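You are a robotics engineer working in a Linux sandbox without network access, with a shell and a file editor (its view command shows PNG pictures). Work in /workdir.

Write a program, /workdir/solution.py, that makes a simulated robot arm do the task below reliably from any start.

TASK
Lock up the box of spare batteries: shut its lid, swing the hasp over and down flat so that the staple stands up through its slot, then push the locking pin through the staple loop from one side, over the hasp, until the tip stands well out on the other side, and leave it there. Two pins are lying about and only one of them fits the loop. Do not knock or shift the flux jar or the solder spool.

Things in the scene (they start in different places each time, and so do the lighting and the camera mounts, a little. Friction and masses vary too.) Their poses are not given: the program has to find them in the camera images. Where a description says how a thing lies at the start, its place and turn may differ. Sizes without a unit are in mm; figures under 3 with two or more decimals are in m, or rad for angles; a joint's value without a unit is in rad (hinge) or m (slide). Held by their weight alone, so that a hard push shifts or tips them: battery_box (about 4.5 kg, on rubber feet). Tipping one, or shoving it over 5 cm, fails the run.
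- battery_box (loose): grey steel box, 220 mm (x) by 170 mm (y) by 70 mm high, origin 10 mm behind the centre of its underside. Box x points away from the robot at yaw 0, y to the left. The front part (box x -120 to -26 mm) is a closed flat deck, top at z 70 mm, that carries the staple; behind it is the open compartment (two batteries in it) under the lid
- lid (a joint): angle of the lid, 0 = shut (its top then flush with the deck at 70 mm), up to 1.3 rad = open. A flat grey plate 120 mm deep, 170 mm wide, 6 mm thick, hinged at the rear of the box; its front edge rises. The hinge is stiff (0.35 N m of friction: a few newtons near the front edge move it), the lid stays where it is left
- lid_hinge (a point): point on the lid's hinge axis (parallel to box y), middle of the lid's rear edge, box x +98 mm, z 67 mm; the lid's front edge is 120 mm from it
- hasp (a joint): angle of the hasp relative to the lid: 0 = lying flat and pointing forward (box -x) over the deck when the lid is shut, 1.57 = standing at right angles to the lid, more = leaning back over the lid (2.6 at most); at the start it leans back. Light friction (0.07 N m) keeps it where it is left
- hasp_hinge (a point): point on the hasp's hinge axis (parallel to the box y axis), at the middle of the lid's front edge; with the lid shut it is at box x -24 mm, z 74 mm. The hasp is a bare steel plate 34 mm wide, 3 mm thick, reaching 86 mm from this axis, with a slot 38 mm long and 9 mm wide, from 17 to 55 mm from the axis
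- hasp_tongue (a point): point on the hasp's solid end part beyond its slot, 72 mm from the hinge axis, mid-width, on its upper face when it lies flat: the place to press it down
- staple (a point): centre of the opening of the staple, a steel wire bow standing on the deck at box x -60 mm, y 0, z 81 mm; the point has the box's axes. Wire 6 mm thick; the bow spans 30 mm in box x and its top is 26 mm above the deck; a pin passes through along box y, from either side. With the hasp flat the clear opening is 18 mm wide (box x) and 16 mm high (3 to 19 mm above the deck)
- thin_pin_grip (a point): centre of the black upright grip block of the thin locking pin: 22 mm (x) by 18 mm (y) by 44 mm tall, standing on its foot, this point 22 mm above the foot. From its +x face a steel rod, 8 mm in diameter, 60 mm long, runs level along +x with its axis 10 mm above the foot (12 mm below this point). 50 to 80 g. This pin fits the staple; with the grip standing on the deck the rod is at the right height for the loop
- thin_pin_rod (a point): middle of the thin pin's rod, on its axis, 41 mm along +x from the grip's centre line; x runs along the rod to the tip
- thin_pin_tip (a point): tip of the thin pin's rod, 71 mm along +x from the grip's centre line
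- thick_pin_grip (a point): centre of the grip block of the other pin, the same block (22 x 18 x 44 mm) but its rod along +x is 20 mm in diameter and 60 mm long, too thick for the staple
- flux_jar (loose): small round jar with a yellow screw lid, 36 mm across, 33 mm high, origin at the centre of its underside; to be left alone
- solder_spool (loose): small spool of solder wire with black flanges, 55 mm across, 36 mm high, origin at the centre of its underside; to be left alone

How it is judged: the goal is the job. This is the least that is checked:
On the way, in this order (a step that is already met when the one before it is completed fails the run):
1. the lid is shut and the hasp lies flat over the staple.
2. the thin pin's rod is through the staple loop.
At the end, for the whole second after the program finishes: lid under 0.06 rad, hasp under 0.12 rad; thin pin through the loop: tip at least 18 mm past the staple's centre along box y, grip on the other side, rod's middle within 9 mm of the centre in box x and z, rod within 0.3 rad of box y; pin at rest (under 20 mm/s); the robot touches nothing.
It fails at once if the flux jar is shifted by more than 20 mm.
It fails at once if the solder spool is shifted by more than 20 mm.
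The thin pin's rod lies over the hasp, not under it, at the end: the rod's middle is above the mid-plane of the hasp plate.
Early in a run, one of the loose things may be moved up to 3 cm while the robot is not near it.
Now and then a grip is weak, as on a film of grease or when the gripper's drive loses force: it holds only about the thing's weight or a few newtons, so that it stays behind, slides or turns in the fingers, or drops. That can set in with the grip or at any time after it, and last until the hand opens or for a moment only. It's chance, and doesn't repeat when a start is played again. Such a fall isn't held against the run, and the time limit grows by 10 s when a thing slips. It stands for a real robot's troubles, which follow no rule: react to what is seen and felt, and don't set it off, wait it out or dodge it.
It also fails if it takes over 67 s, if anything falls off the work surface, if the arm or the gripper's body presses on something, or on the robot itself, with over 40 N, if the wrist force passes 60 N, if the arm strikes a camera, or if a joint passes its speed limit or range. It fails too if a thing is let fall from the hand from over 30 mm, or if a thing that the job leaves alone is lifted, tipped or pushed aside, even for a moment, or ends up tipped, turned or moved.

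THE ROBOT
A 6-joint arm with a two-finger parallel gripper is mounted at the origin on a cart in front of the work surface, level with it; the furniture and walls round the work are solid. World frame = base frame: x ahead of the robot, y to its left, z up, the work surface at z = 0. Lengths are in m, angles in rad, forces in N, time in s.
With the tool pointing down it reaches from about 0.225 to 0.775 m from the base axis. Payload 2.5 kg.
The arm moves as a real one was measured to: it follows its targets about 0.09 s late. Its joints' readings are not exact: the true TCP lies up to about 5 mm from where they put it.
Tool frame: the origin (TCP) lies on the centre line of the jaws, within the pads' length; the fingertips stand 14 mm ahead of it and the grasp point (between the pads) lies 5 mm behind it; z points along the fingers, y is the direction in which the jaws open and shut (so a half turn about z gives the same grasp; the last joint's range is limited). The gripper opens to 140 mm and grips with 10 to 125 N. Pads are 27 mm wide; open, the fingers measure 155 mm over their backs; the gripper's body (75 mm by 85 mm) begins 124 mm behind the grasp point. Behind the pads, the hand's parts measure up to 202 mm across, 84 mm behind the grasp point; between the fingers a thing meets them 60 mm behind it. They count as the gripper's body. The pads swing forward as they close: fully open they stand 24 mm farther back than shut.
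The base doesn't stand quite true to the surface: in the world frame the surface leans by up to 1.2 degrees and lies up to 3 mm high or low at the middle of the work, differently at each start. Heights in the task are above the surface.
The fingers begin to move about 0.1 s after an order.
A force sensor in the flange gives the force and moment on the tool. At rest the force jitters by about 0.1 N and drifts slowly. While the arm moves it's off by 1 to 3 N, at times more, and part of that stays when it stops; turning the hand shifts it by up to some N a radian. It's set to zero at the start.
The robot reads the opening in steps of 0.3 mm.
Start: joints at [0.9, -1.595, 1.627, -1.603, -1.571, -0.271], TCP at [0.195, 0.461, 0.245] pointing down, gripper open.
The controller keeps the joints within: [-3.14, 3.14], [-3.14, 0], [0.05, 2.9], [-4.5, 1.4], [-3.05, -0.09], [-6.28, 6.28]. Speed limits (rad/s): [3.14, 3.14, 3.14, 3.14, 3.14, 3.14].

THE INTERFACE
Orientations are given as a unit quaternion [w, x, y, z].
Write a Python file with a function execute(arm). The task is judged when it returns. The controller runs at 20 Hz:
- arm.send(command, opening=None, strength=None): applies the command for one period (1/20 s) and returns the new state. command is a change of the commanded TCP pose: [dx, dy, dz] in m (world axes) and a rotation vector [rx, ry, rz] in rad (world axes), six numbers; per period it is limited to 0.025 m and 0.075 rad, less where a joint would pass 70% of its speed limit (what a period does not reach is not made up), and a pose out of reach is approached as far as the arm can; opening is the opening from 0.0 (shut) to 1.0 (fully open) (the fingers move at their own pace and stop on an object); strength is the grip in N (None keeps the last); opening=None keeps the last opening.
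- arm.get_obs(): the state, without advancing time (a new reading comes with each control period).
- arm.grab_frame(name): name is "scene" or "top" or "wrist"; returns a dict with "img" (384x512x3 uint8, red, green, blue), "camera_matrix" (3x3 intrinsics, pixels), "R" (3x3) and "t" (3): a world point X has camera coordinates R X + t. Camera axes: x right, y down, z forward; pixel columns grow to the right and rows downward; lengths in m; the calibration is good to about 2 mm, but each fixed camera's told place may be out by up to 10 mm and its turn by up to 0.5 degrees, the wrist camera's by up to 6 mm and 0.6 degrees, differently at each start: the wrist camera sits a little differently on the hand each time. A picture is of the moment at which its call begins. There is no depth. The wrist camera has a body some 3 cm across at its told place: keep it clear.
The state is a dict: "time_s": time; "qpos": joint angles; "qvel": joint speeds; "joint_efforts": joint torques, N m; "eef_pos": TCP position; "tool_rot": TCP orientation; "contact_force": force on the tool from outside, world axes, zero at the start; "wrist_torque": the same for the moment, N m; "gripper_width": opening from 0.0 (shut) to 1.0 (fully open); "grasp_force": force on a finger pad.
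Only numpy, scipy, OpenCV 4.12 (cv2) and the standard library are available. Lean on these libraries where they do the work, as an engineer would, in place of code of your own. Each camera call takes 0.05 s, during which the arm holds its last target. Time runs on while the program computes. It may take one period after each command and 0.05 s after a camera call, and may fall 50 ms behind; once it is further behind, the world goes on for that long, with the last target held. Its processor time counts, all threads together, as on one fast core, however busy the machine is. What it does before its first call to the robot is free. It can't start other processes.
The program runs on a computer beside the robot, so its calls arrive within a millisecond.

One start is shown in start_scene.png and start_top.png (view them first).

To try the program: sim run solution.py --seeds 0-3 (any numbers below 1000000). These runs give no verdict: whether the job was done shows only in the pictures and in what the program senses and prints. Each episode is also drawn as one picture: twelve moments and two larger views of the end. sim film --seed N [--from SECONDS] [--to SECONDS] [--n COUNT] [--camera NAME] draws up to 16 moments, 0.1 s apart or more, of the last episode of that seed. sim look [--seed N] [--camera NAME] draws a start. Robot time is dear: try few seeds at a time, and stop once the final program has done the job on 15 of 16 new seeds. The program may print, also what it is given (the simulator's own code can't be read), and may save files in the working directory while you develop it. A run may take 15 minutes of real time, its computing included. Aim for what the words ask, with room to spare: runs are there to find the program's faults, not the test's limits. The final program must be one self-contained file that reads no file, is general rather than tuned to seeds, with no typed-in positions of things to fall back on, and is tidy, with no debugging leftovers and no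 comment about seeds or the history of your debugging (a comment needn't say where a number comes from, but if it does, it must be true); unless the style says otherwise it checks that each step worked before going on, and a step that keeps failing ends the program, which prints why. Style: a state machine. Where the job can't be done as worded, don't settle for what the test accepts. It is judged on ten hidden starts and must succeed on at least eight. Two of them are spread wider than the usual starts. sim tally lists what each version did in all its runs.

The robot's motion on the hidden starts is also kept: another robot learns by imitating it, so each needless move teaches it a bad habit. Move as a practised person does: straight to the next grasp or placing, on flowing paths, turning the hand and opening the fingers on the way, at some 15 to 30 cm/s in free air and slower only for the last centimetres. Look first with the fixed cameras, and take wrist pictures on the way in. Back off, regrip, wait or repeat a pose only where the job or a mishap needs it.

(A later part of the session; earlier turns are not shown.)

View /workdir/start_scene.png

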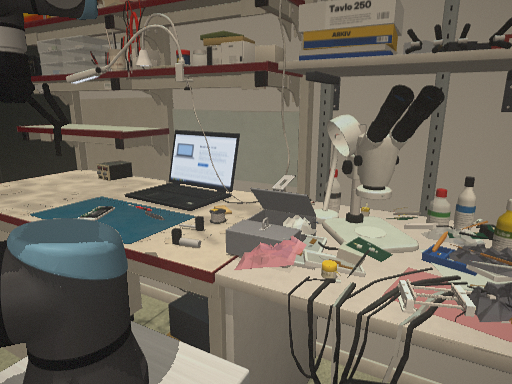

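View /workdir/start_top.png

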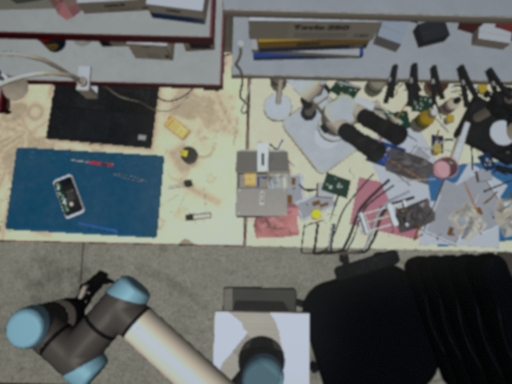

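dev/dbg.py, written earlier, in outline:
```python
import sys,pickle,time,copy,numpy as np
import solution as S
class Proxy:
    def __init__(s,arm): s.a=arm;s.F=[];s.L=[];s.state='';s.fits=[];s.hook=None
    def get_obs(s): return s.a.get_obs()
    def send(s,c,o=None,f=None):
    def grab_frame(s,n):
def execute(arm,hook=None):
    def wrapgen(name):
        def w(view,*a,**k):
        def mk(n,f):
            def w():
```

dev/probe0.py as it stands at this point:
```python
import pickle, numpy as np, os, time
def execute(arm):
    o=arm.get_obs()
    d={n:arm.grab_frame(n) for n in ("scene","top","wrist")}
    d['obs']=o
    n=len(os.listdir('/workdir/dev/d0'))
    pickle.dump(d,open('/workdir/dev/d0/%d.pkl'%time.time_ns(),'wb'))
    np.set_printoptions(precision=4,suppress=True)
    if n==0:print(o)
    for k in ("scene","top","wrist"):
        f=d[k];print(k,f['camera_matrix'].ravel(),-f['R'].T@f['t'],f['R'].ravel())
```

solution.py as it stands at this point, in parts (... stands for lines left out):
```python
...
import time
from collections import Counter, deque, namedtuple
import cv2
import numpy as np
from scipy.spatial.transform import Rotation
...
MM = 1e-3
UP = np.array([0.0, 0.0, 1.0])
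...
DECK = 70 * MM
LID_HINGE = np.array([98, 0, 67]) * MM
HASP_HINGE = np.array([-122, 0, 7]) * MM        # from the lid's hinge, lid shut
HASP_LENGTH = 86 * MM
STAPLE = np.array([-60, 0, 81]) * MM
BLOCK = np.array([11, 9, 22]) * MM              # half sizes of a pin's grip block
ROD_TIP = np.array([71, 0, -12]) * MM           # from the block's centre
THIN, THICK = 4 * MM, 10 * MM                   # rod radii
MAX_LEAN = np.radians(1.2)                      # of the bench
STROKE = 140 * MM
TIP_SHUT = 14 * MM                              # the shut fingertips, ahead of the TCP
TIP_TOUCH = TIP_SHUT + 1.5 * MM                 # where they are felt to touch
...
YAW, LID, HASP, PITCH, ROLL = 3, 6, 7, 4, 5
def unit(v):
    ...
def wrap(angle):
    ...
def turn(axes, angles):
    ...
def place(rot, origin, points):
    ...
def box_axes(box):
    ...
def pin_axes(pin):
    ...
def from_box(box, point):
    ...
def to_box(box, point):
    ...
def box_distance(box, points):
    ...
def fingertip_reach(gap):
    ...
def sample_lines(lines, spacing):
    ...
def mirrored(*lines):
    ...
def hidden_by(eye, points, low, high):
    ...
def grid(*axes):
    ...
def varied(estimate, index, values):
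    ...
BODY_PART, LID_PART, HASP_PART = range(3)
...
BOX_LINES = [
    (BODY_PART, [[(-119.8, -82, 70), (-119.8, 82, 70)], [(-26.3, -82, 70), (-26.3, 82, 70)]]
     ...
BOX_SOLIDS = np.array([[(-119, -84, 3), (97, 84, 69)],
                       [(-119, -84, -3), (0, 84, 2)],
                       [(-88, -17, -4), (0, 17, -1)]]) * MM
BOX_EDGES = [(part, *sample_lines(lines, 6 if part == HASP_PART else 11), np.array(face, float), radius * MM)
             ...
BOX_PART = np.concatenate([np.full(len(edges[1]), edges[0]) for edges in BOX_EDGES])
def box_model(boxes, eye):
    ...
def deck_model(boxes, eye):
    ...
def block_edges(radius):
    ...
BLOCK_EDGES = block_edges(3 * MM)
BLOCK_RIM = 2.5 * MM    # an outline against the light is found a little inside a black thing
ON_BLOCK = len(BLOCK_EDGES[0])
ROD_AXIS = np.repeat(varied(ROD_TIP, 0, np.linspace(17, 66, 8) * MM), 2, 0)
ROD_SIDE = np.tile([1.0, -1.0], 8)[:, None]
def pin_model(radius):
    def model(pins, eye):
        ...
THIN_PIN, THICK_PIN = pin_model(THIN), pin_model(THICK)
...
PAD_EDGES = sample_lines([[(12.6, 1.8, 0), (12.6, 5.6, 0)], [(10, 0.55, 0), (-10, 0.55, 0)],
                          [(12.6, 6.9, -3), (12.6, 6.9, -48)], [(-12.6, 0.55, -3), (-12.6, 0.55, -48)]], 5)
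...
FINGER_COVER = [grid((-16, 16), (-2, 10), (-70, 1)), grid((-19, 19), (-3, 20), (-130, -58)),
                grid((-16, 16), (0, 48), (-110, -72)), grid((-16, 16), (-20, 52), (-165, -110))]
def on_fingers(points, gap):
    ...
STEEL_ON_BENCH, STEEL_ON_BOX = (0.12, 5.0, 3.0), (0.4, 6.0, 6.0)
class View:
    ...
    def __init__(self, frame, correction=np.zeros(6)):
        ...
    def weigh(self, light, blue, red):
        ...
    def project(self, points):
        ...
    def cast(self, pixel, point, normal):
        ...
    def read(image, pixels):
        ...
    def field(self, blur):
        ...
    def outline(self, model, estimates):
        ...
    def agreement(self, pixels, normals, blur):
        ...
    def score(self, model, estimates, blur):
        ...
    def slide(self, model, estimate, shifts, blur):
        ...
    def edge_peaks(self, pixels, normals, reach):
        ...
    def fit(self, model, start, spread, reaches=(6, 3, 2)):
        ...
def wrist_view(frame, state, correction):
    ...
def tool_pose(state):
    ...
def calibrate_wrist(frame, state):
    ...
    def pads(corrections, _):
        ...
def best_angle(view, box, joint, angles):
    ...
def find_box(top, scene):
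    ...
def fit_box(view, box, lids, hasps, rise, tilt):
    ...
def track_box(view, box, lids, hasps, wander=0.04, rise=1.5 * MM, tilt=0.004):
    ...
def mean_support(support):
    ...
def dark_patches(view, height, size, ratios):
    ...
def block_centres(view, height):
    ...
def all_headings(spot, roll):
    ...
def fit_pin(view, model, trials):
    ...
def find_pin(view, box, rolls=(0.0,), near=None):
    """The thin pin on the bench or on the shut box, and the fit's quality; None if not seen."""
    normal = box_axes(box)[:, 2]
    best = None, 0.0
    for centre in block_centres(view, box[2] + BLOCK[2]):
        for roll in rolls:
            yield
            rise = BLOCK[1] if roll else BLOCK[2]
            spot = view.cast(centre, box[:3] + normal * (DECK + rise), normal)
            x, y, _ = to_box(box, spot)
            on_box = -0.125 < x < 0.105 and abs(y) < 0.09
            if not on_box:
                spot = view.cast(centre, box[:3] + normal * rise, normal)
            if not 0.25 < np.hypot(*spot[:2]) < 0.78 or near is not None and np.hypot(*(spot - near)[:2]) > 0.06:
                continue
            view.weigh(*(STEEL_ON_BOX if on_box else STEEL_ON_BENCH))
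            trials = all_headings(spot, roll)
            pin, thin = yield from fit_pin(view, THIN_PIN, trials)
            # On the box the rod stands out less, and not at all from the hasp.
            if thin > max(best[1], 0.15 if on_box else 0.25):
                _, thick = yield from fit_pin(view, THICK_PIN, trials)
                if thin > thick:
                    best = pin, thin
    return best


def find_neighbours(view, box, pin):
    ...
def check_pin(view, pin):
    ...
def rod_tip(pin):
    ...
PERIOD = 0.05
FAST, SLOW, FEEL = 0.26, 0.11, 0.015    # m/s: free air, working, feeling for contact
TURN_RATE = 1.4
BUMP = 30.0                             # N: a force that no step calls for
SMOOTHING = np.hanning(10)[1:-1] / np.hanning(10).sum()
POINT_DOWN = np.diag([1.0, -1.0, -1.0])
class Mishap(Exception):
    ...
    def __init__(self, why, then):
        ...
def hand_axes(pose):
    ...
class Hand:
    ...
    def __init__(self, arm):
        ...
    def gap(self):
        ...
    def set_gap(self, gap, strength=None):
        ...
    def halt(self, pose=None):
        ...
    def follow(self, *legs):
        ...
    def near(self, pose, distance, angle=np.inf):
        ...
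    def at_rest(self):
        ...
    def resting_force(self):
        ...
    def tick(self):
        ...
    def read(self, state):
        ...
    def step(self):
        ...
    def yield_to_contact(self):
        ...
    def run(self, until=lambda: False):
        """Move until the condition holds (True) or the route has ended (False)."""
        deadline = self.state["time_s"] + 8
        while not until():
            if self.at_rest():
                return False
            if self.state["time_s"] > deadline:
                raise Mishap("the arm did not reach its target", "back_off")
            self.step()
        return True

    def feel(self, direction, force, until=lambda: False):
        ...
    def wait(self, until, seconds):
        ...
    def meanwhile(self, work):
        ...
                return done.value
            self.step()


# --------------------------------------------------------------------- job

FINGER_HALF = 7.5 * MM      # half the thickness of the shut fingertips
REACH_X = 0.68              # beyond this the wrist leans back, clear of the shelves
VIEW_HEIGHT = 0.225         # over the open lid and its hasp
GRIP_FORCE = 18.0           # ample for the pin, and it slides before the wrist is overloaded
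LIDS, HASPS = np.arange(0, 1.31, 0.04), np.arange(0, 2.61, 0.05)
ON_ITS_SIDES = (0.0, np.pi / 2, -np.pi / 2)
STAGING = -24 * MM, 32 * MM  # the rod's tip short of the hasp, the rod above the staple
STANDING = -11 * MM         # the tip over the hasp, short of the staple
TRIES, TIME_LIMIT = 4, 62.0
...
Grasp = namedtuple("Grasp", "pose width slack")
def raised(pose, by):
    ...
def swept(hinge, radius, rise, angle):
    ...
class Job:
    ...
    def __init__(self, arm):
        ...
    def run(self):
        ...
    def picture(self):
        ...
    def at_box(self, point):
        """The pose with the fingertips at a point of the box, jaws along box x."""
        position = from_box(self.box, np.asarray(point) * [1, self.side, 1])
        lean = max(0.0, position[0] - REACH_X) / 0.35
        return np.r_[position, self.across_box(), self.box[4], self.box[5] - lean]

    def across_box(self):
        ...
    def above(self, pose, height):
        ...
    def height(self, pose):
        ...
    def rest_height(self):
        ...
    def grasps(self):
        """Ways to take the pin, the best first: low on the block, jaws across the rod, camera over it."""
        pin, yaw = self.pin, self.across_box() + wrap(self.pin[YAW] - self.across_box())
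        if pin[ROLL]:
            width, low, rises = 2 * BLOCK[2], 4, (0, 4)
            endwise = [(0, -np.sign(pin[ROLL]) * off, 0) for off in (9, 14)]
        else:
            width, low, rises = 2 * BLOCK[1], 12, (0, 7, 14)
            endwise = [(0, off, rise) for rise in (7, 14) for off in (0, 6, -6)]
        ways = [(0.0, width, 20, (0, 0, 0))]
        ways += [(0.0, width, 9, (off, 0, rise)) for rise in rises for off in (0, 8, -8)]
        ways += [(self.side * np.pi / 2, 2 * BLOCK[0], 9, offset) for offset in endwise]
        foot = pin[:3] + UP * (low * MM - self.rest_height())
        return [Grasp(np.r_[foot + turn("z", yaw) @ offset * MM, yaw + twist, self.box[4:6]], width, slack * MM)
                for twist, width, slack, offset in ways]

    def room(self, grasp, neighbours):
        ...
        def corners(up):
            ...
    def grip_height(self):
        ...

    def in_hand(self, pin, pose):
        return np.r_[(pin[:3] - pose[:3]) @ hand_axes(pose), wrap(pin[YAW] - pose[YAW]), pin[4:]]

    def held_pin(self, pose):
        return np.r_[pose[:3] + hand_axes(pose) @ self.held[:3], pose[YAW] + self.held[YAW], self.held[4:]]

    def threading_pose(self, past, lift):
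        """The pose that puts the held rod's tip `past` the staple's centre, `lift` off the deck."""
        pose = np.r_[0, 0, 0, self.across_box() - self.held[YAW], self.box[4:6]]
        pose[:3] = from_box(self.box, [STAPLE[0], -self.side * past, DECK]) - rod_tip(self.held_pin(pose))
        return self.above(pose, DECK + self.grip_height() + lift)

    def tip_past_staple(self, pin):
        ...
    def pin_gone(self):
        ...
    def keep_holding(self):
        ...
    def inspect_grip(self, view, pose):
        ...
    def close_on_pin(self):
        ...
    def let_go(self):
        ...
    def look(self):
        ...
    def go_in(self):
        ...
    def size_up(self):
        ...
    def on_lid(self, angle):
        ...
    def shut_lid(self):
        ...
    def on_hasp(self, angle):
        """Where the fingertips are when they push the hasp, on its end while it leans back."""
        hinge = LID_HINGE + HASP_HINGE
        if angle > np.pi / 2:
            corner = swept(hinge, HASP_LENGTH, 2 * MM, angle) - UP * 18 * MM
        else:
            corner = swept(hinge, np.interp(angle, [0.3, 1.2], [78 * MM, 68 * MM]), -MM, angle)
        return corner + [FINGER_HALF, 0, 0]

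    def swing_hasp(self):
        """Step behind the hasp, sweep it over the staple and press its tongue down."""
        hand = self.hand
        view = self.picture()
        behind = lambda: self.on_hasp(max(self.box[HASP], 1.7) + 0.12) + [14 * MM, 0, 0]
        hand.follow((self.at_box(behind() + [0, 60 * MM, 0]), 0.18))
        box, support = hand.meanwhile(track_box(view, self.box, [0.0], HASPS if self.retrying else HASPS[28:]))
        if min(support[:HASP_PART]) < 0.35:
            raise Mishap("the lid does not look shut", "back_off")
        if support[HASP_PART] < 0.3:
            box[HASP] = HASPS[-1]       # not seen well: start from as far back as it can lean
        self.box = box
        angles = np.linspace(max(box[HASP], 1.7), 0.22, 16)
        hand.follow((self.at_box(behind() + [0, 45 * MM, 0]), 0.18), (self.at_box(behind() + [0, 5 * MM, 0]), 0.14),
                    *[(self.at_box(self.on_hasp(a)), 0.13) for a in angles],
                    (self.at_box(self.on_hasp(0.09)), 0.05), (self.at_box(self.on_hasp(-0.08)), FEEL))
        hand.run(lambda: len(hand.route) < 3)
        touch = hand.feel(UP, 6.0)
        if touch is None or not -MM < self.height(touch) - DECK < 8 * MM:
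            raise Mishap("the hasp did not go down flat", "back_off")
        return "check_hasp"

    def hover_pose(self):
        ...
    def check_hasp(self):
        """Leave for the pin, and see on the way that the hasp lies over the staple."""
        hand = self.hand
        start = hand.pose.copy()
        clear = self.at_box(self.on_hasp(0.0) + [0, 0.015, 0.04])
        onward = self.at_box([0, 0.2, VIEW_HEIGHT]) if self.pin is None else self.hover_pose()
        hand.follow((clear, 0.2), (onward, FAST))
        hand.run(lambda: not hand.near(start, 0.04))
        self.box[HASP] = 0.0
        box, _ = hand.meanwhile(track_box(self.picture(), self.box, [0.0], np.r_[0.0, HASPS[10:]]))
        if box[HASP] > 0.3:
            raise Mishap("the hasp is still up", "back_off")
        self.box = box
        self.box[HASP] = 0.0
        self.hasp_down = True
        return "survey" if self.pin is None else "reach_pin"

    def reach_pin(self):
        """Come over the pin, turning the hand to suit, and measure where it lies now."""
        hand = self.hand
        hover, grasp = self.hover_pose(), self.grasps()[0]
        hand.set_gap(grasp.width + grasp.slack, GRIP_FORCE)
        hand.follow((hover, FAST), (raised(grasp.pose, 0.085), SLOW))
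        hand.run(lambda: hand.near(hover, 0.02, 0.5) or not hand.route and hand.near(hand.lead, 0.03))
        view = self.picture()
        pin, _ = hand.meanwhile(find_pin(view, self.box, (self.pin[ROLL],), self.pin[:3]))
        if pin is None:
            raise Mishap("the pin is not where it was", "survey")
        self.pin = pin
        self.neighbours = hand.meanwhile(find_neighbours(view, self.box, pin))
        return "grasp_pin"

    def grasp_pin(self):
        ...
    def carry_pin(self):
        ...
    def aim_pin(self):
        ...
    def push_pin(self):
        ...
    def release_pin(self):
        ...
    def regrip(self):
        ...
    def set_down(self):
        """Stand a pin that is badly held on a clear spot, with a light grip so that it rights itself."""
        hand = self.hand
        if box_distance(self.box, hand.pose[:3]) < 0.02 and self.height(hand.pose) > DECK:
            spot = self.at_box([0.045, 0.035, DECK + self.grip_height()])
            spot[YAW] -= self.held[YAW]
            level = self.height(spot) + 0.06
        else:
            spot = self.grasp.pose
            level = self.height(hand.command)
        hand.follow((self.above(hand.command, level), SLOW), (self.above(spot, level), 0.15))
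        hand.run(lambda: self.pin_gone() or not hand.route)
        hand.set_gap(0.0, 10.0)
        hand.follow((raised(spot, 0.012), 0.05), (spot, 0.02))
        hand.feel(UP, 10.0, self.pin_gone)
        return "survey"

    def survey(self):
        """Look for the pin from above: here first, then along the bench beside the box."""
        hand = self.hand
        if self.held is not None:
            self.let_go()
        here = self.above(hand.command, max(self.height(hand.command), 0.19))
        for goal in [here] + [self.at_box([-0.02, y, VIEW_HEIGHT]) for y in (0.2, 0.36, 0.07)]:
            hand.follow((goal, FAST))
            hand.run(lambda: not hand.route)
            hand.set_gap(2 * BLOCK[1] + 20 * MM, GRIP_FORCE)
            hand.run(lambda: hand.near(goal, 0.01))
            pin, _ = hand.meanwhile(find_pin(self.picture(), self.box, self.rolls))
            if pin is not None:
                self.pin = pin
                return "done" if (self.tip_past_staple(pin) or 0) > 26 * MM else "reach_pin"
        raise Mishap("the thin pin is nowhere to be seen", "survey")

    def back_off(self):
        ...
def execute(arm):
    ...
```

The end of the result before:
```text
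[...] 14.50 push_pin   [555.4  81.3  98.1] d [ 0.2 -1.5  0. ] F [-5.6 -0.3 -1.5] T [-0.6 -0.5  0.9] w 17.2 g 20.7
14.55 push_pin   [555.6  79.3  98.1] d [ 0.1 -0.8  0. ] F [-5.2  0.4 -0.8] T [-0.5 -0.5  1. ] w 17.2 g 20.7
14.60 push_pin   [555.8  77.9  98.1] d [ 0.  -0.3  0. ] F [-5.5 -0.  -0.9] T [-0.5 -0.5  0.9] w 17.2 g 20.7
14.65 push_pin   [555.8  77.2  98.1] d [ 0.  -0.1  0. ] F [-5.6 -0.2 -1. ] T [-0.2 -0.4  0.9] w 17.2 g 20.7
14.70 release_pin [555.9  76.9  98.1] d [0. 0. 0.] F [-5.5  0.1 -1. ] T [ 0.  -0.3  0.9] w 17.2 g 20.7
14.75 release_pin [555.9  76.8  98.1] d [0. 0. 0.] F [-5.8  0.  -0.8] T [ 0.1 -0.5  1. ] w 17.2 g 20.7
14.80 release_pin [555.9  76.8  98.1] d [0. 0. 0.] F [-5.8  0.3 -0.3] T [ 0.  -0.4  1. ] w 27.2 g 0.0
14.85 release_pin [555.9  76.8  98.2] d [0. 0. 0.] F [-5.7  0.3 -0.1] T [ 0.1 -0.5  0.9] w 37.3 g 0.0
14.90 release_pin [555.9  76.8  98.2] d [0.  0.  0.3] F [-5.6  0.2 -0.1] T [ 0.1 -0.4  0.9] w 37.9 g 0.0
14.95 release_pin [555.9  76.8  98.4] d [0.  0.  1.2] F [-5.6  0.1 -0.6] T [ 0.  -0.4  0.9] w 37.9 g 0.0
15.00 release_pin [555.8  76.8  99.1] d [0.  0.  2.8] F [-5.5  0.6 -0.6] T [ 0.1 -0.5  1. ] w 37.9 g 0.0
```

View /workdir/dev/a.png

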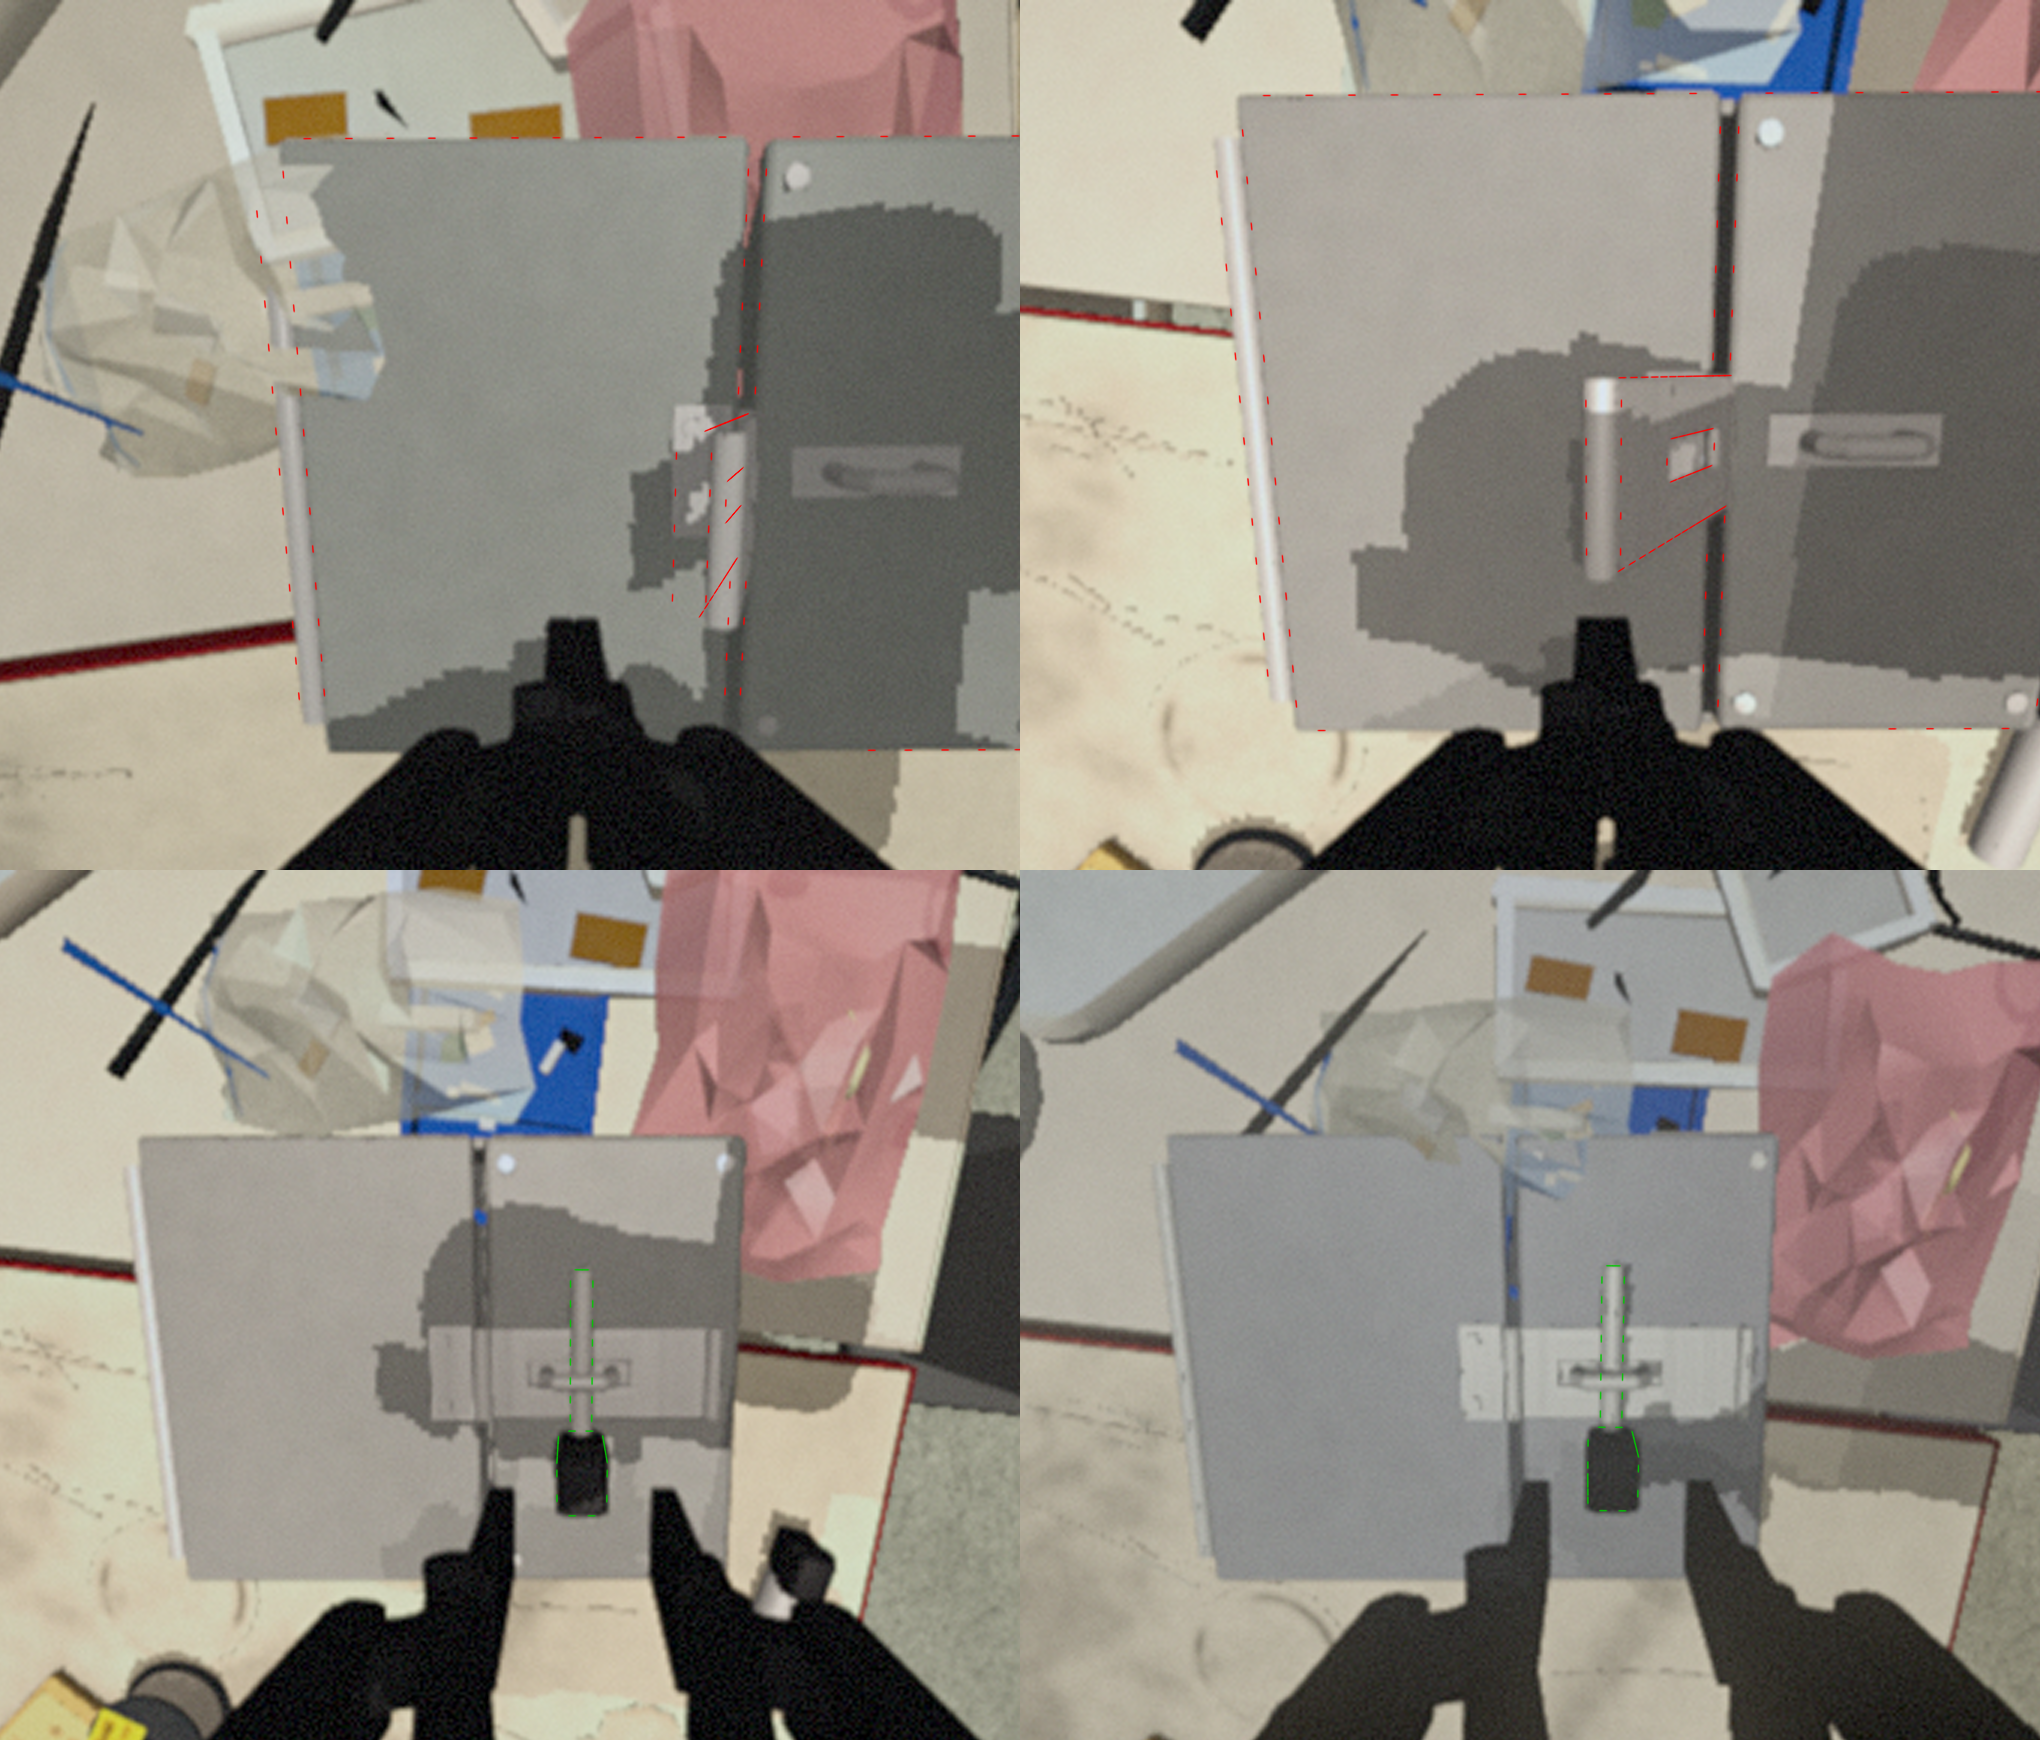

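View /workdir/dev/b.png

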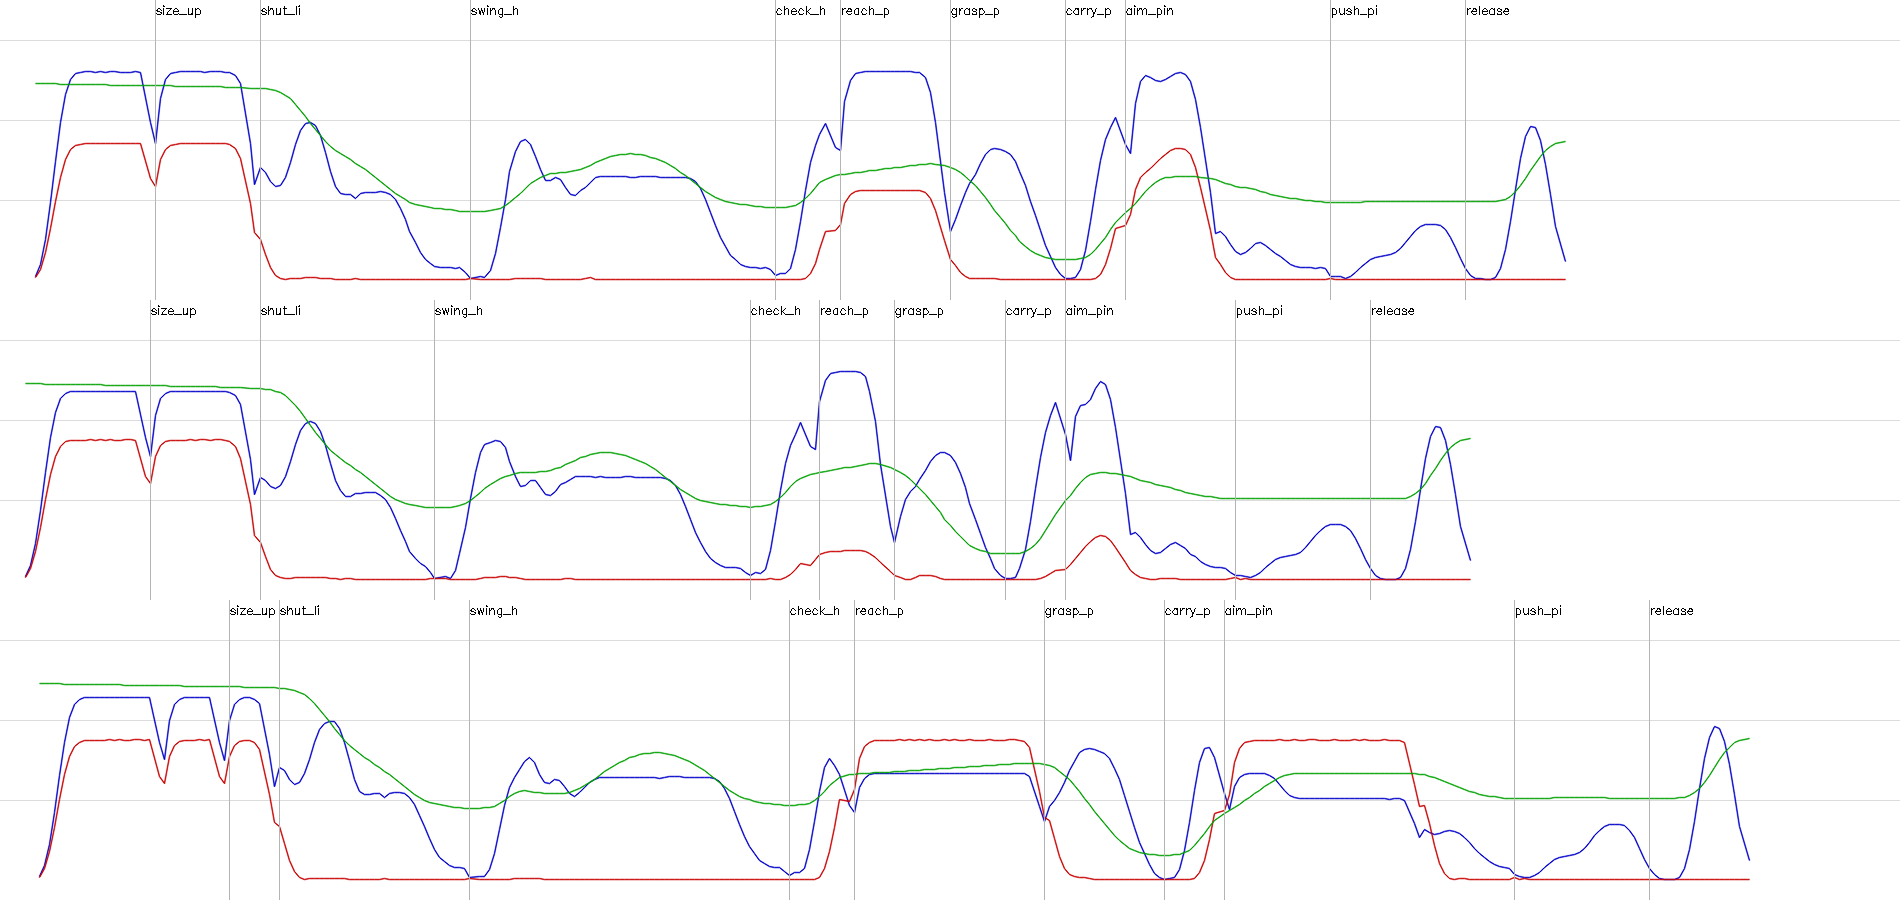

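```bash
cd /workdir; python3 - <<'E'
s=open('solution.py').read()
def rep(a,b):
    global s
    assert s.count(a)>=1,a
    s=s.replace(a,b)
rep("            corner = swept(hinge, HASP_LENGTH, 2 * MM, angle) - UP * 18 * MM\n",
"""            # The finger rises a little faster than the end, so that friction helps to lift it.
            corner = swept(hinge, HASP_LENGTH, 2 * MM, angle) - UP * np.interp(angle, [np.pi / 2, 2.7], [18, 28]) * MM
""")
rep("max(self.box[HASP], 1.7) + 0.12) + [14 * MM, 0, 0]","max(self.box[HASP], 1.7) + 0.1) + [14 * MM, 0, 0]")
rep("np.linspace(max(box[HASP], 1.7), 0.22, 16)","np.linspace(max(box[HASP], 1.7) + 0.1, 0.22, 16)")
rep("""        lean = max(0.0, position[0] - REACH_X) / 0.35
        return np.r_[position, self.across_box(), self.box[4], self.box[5] - lean]
""","""        return self.upright(position, self.across_box())

    def upright(self, position, yaw):
        \"\"\"The pose square to the bench, except that far out the wrist leans back from the shelves.\"\"\"
        return np.r_[position, yaw, self.box[4], self.box[5] - max(0.0, position[0] - REACH_X) / 0.35]
""")
rep("REACH_X = 0.68              # beyond this the wrist leans back, clear of the shelves","REACH_X = 0.68              # how far ahead the wrist may go")
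rep("Grasp(np.r_[foot + turn(\"z\", yaw) @ offset * MM, yaw + twist, self.box[4:6]], width","Grasp(self.upright(foot + turn(\"z\", yaw) @ offset * MM, yaw + twist), width")
rep("""        pose = np.r_[0, 0, 0, self.across_box() - self.held[YAW], self.box[4:6]]
""","""        pose = self.holding_level()
""")
rep("    def threading_pose(",'''    def holding_level(self):
        """A pose at the origin that holds the rod level along box y; a lean about the jaws' axis is kept."""
        taken, yaw = self.grasp.pose, self.across_box() - self.held[YAW]
        lean = (taken[4:] - self.box[4:6]) @ turn("z", taken[YAW])[:2, 1]
        return np.r_[0, 0, 0, yaw, self.box[4:6] + lean * turn("z", yaw)[:2, 1]]

    def threading_pose(''')
rep("""            spot = self.at_box([0.045, 0.035, DECK + self.grip_height()])
            spot[YAW] -= self.held[YAW]
""","""            spot = self.holding_level()
            spot[:3] = from_box(self.box, [0.045, self.side * 0.035, DECK + self.grip_height()])
""")
rep("< 0.78 or near","< 0.82 or near")
rep("(self.pin[ROLL],), self.pin[:3]","self.rolls, self.pin[:3]")
rep("""                raise Mishap("the arm did not""","""                self.sent = tool_pose(self.state)
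                self.halt(self.pose)
                raise Mishap("the arm did not""")
rep("""        here = self.above(hand.command, max(self.height(hand.command), 0.19))
        for goal in [here] + [self.at_box([-0.02, y, VIEW_HEIGHT]) for y in (0.2, 0.36, 0.07)]:
""","""        goals = [self.at_box([-0.02, y, VIEW_HEIGHT]) for y in (0.2, 0.36, 0.07)]
        if self.pin is not None:
            goals.insert(0, self.above(hand.command, max(self.height(hand.command), 0.19)))
        for goal in goals:
""")
rep("self.at_box([0, 0.2, VIEW_HEIGHT]) if","self.at_box([-0.02, 0.2, VIEW_HEIGHT]) if")
open('solution.py','w').write(s)
E
cat > dev/drop.py <<'E'
import sys;sys.path.insert(0,'/workdir/dev');sys.dont_write_bytecode=True
import dbg,numpy as np
def execute(arm):
    st=dict(n=0,left=None)
    def hook(P,c,o,f):
        key=int(1e4*(-P.F[0]['R'].T@P.F[0]['t'])[0])
        j=P.job
        if P.state in('carry_pin','aim_pin') and st['left'] is None:
            h=j.height(j.hand.pose);d=dbg.S.box_distance(j.box,j.hand.pose[:3])
            if {3537:h>.1,3448:h>.1 and d<.06,3888:P.state=='aim_pin' and d<.012,3560:h>.05}.get(key,h>.11): st['left']=5;print('   DROP',h,d)
        if st['left']:
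            st['left']-=1;o=22/140
        return c,o,f
    dbg.execute(arm,hook)
E
sim run dev/drop.py --seeds 2-4 | grep -v "track_box\|calib\|^     \["
```

```text
seed 2: ran (22.7 s)
  peaks (forces smoothed over 0.04 s; joint_speed as a share of its limit): {'wrist_N': 28.71, 'joint_speed': 0.58}
  printed:
    0.00 look 
    0.00 go_in [ 0.5363 -0.0222  0.     -0.1701  0.      0.      0.69    2.1   ]
        find_pin f3 t=1.40+0.05 [ 0.5338  0.2016  0.022  -2.8824  0.      0.    ] 0.6472129350192655
    1.50 size_up 
    2.70 shut_lid 
        touch [ 8.2587 63.0737 72.5573]
    4.50 swing_hasp 
        touch [-94.132    0.0332  74.5701]
    7.45 check_hasp 
    8.15 reach_pin 
        find_pin f7 t=8.80+0.05 [ 0.5341  0.2073  0.0243 -2.8659  0.      0.    ] 0.7299056633563145
        find_neighbours f7 t=8.90+0.00 []
    8.95 grasp_pin 
    10.05 carry_pin [-0.0001  0.      0.01    0.      0.      0.    ]
        check_pin f8 t=10.60+0.00 [ 0.5319  0.2023  0.0739 -2.8078  0.      0.    ] 0.2595691991134007 0.8506673713266479 0.069
    10.65 aim_pin 
       DROP 0.10145416750835486 0.08946813245293371
    aim_pin: the pin slipped out of the fingers; next: survey
    11.20 survey 
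        find_pin f9 t=11.85+0.10 [ 0.5221  0.1189  0.0104 -2.9045  0.     -1.5708] 0.39380202399826936
    12.00 reach_pin 
        find_pin f10 t=12.85+0.05 [ 0.5231  0.1189  0.0104 -2.9147  0.     -1.5708] 0.5864191359615223
        find_neighbours f10 t=12.95+0.00 []
    13.00 grasp_pin 
        touch [-36.3387 111.0462  67.3965]
    grasp_pin: the fingers met something on the way down; next: survey
    13.90 survey 
        find_pin f11 t=14.70+0.10 [ 0.5231  0.1187  0.0104 -2.9102  0.     -1.5708] 0.6522351909165542
    14.85 reach_pin 
        find_pin f12 t=15.40+0.05 [ 0.5231  0.1186  0.0104 -2.9109  0.     -1.5708] 0.6381038175725015
        find_neighbours f12 t=15.50+0.00 []
    15.55 grasp_pin 
        touch [-36.1055 110.6874  67.0655]
    grasp_pin: the fingers met something on the way down; next: survey
    16.40 survey 
        find_pin f13 t=17.20+0.10 [ 0.5231  0.1187  0.0104 -2.909   0.     -1.5708] 0.6839172167569522
    17.35 reach_pin 
        find_pin f14 t=17.90+0.05 [ 0.5231  0.1185  0.0104 -2.9126  0.     -1.5708] 0.6379535078999665
        find_neighbours f14 t=18.00+0.00 []
    18.05 grasp_pin 
        touch [-36.1023 110.537   67.062 ]
    grasp_pin: the fingers met something on the way down; next: survey
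    18.90 survey 
        find_pin f15 t=19.70+0.10 [ 0.5231  0.1189  0.0104 -2.9082  0.     -1.5708] 0.6428478257492325
    19.85 reach_pin 
        find_pin f16 t=20.40+0.05 [ 0.5231  0.1185  0.0104 -2.9138  0.     -1.5708] 0.6464798417038341
        find_neighbours f16 t=20.50+0.00 []
    20.55 grasp_pin 
        touch [-36.0792 110.5778  67.0584]
    Stopped: 'grasp_pin' failed 4 times; at last the fingers met something on the way down.
    key 3537
seed 3: ran (24.44 s, 0.09 s of it while the program computed)
  peaks (forces smoothed over 0.04 s; joint_speed as a share of its limit): {'wrist_N': 20.25, 'joint_speed': 0.54}
  printed:
    0.00 look 
    0.00 go_in [0.5581 0.0325 0.     0.0318 0.     0.     0.48   2.1   ]
        find_pin f3 t=1.35+0.05 [ 0.5965  0.2991  0.022  -2.8308  0.      0.    ] 0.6068389380533028
    1.45 size_up 
    2.55 shut_lid 
        touch [ 8.3524 62.992  72.1608]
    4.30 swing_hasp 
        touch [-94.1054  -0.0018  74.1446]
    7.15 check_hasp 
    7.85 reach_pin 
        find_pin f7 t=8.80+0.05 [ 0.5769  0.2992  0.0234 -2.8192  0.      0.    ] 0.7845969484351982
        find_neighbours f7 t=8.90+0.00 []
    8.95 grasp_pin 
    10.15 carry_pin [-0.0002  0.      0.01    0.      0.      0.    ]
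        check_pin f8 t=10.70+0.00 [ 0.5728  0.2906  0.0694 -2.7516  0.      0.    ] 0.2656089524172649 0.9647868525508022 0.069
    10.75 aim_pin 
       DROP 0.11401958383434121 0.053420996191881495
        check_pin f9 t=11.79+0.00 [ 0.5072  0.1444  0.1227 -1.628   0.      0.    ] 0.40740147866858667 0.6705576759428652 0.069
    aim_pin: the pin slipped out of the fingers; next: survey
    11.89 survey 
        find_pin f10 t=12.59+0.10 [0.5042 0.1904 0.0212 2.1469 0.     0.    ] 0.48582792339457886
    12.74 reach_pin 
        find_pin f11 t=14.59+0.00 None 0.0
    reach_pin: the pin is not where it was; next: survey
    14.64 survey 
        find_pin f12 t=15.19+0.20 [0.5042 0.1874 0.0212 2.2114 0.     0.    ] 0.6008205628285118
    15.44 reach_pin 
        find_pin f13 t=15.94+0.05 [0.5036 0.188  0.0212 2.2166 0.     0.    ] 0.6673413677109007
        find_neighbours f13 t=16.04+0.00 []
    16.09 grasp_pin 
    17.19 carry_pin [-0.0001  0.      0.01    0.      0.      0.    ]
        check_pin f14 t=17.74+0.00 [ 0.5038  0.1887  0.0721 -4.0703  0.      0.    ] 0.3554088645816245 0.8602265224497493 0.069
    17.79 aim_pin 
        check_pin f15 t=19.79+0.00 [ 0.4997  0.1396  0.1229 -1.7622  0.      0.    ] 0.3240327450886095 0.7473214264795953 0.069
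        touch [-59.5732  82.7575  81.8609]
    20.79 push_pin [0.0007 0.     0.01   0.     0.     0.    ]
    22.14 release_pin 
        check_pin f16 t=23.09+0.00 [ 0.502   0.0733  0.0917 -1.5501  0.      0.    ] 0.836535870748851 0.5532341086090365 0.069
    Locked after 23.1 s.
    key 3448
seed 4: ran (23.05 s)
  peaks (forces smoothed over 0.04 s; joint_speed as a share of its limit): {'wrist_N': 27.57, 'joint_speed': 0.35}
  printed:
    0.00 look 
    0.00 go_in [ 0.5187  0.0565  0.     -0.1714  0.      0.      0.69    2.1   ]
        find_pin f3 t=1.40+0.05 None 0.0
        find_pin f4 t=2.00+0.10 [ 0.6112  0.2833  0.022  -2.1359  0.      0.    ] 0.4565654934954979
    2.15 size_up 
    2.70 shut_lid 
        touch [ 8.1578 62.959  71.5823]
    4.65 swing_hasp 
        touch [-94.0429  -0.0202  74.3961]
    7.50 check_hasp 
    8.20 reach_pin 
        find_pin f8 t=9.15+0.00 [ 0.6017  0.2983  0.0261 -2.1313  0.      0.    ] 0.578848896378265
        find_neighbours f8 t=9.20+0.00 [[0.7067 0.268  0.0294]
    9.25 grasp_pin 
    10.40 carry_pin [0.   0.   0.01 0.   0.   0.  ]
        check_pin f9 t=10.95+0.00 [ 0.5953  0.2904  0.0724 -2.109   0.      0.    ] 0.31681098486346804 0.9714532819169224 0.069
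    11.00 aim_pin 
        check_pin f10 t=11.80+0.00 [ 0.4982  0.1722  0.1281 -1.7802  0.      0.    ] 0.27558970373953634 0.905957610242421 0.07050000000000001
       DROP 0.10885343122217636 0.009925947439946875
        touch [-59.7907  84.5263  94.2394]
    aim_pin: the pin hangs low in the fingers; next: set_down
    12.30 set_down 
        touch [ 45.5215  34.8795 100.729 ]
    14.70 survey 
        find_pin f11 t=15.55+0.15 [ 0.58    0.081   0.0967 -1.7726  0.      0.    ] 0.7790599188178738
    15.75 reach_pin 
        find_pin f12 t=16.10+0.05 [ 0.58    0.0811  0.0967 -1.7715  0.      0.    ] 0.7209591653800781
        find_neighbours f12 t=16.20+0.00 [[0.6098 0.1777 0.0157]]
    16.25 grasp_pin 
    17.40 carry_pin [0.   0.   0.01 0.   0.   0.  ]
        check_pin f13 t=18.00+0.00 [ 0.5528  0.1024  0.1279 -1.7597  0.      0.    ] 0.19627366913377697 0.9203877976017762 0.069
    18.05 aim_pin 
        check_pin f14 t=18.45+0.00 [ 0.4975  0.1474  0.1274 -1.7395  0.      0.    ] 0.16310325372085602 0.9045779408179675 0.069
        touch [-60.0292  82.5762  82.7371]
    19.40 push_pin [0.0007 0.     0.01   0.     0.     0.    ]
    20.75 release_pin 
        check_pin f15 t=21.70+0.00 [ 0.4761  0.0971  0.098  -1.7504  0.      0.    ] 0.8023108682843405 0.5642309952749444 0.07050000000000001
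    Locked after 21.8 s.
    key 3888
seed 2 drawn, picture: /workdir/pics/film_35_2.png
seed 3 drawn, picture: /workdir/pics/film_35_3.png
seed 4 drawn, picture: /workdir/pics/film_35_4.png
3 run
```

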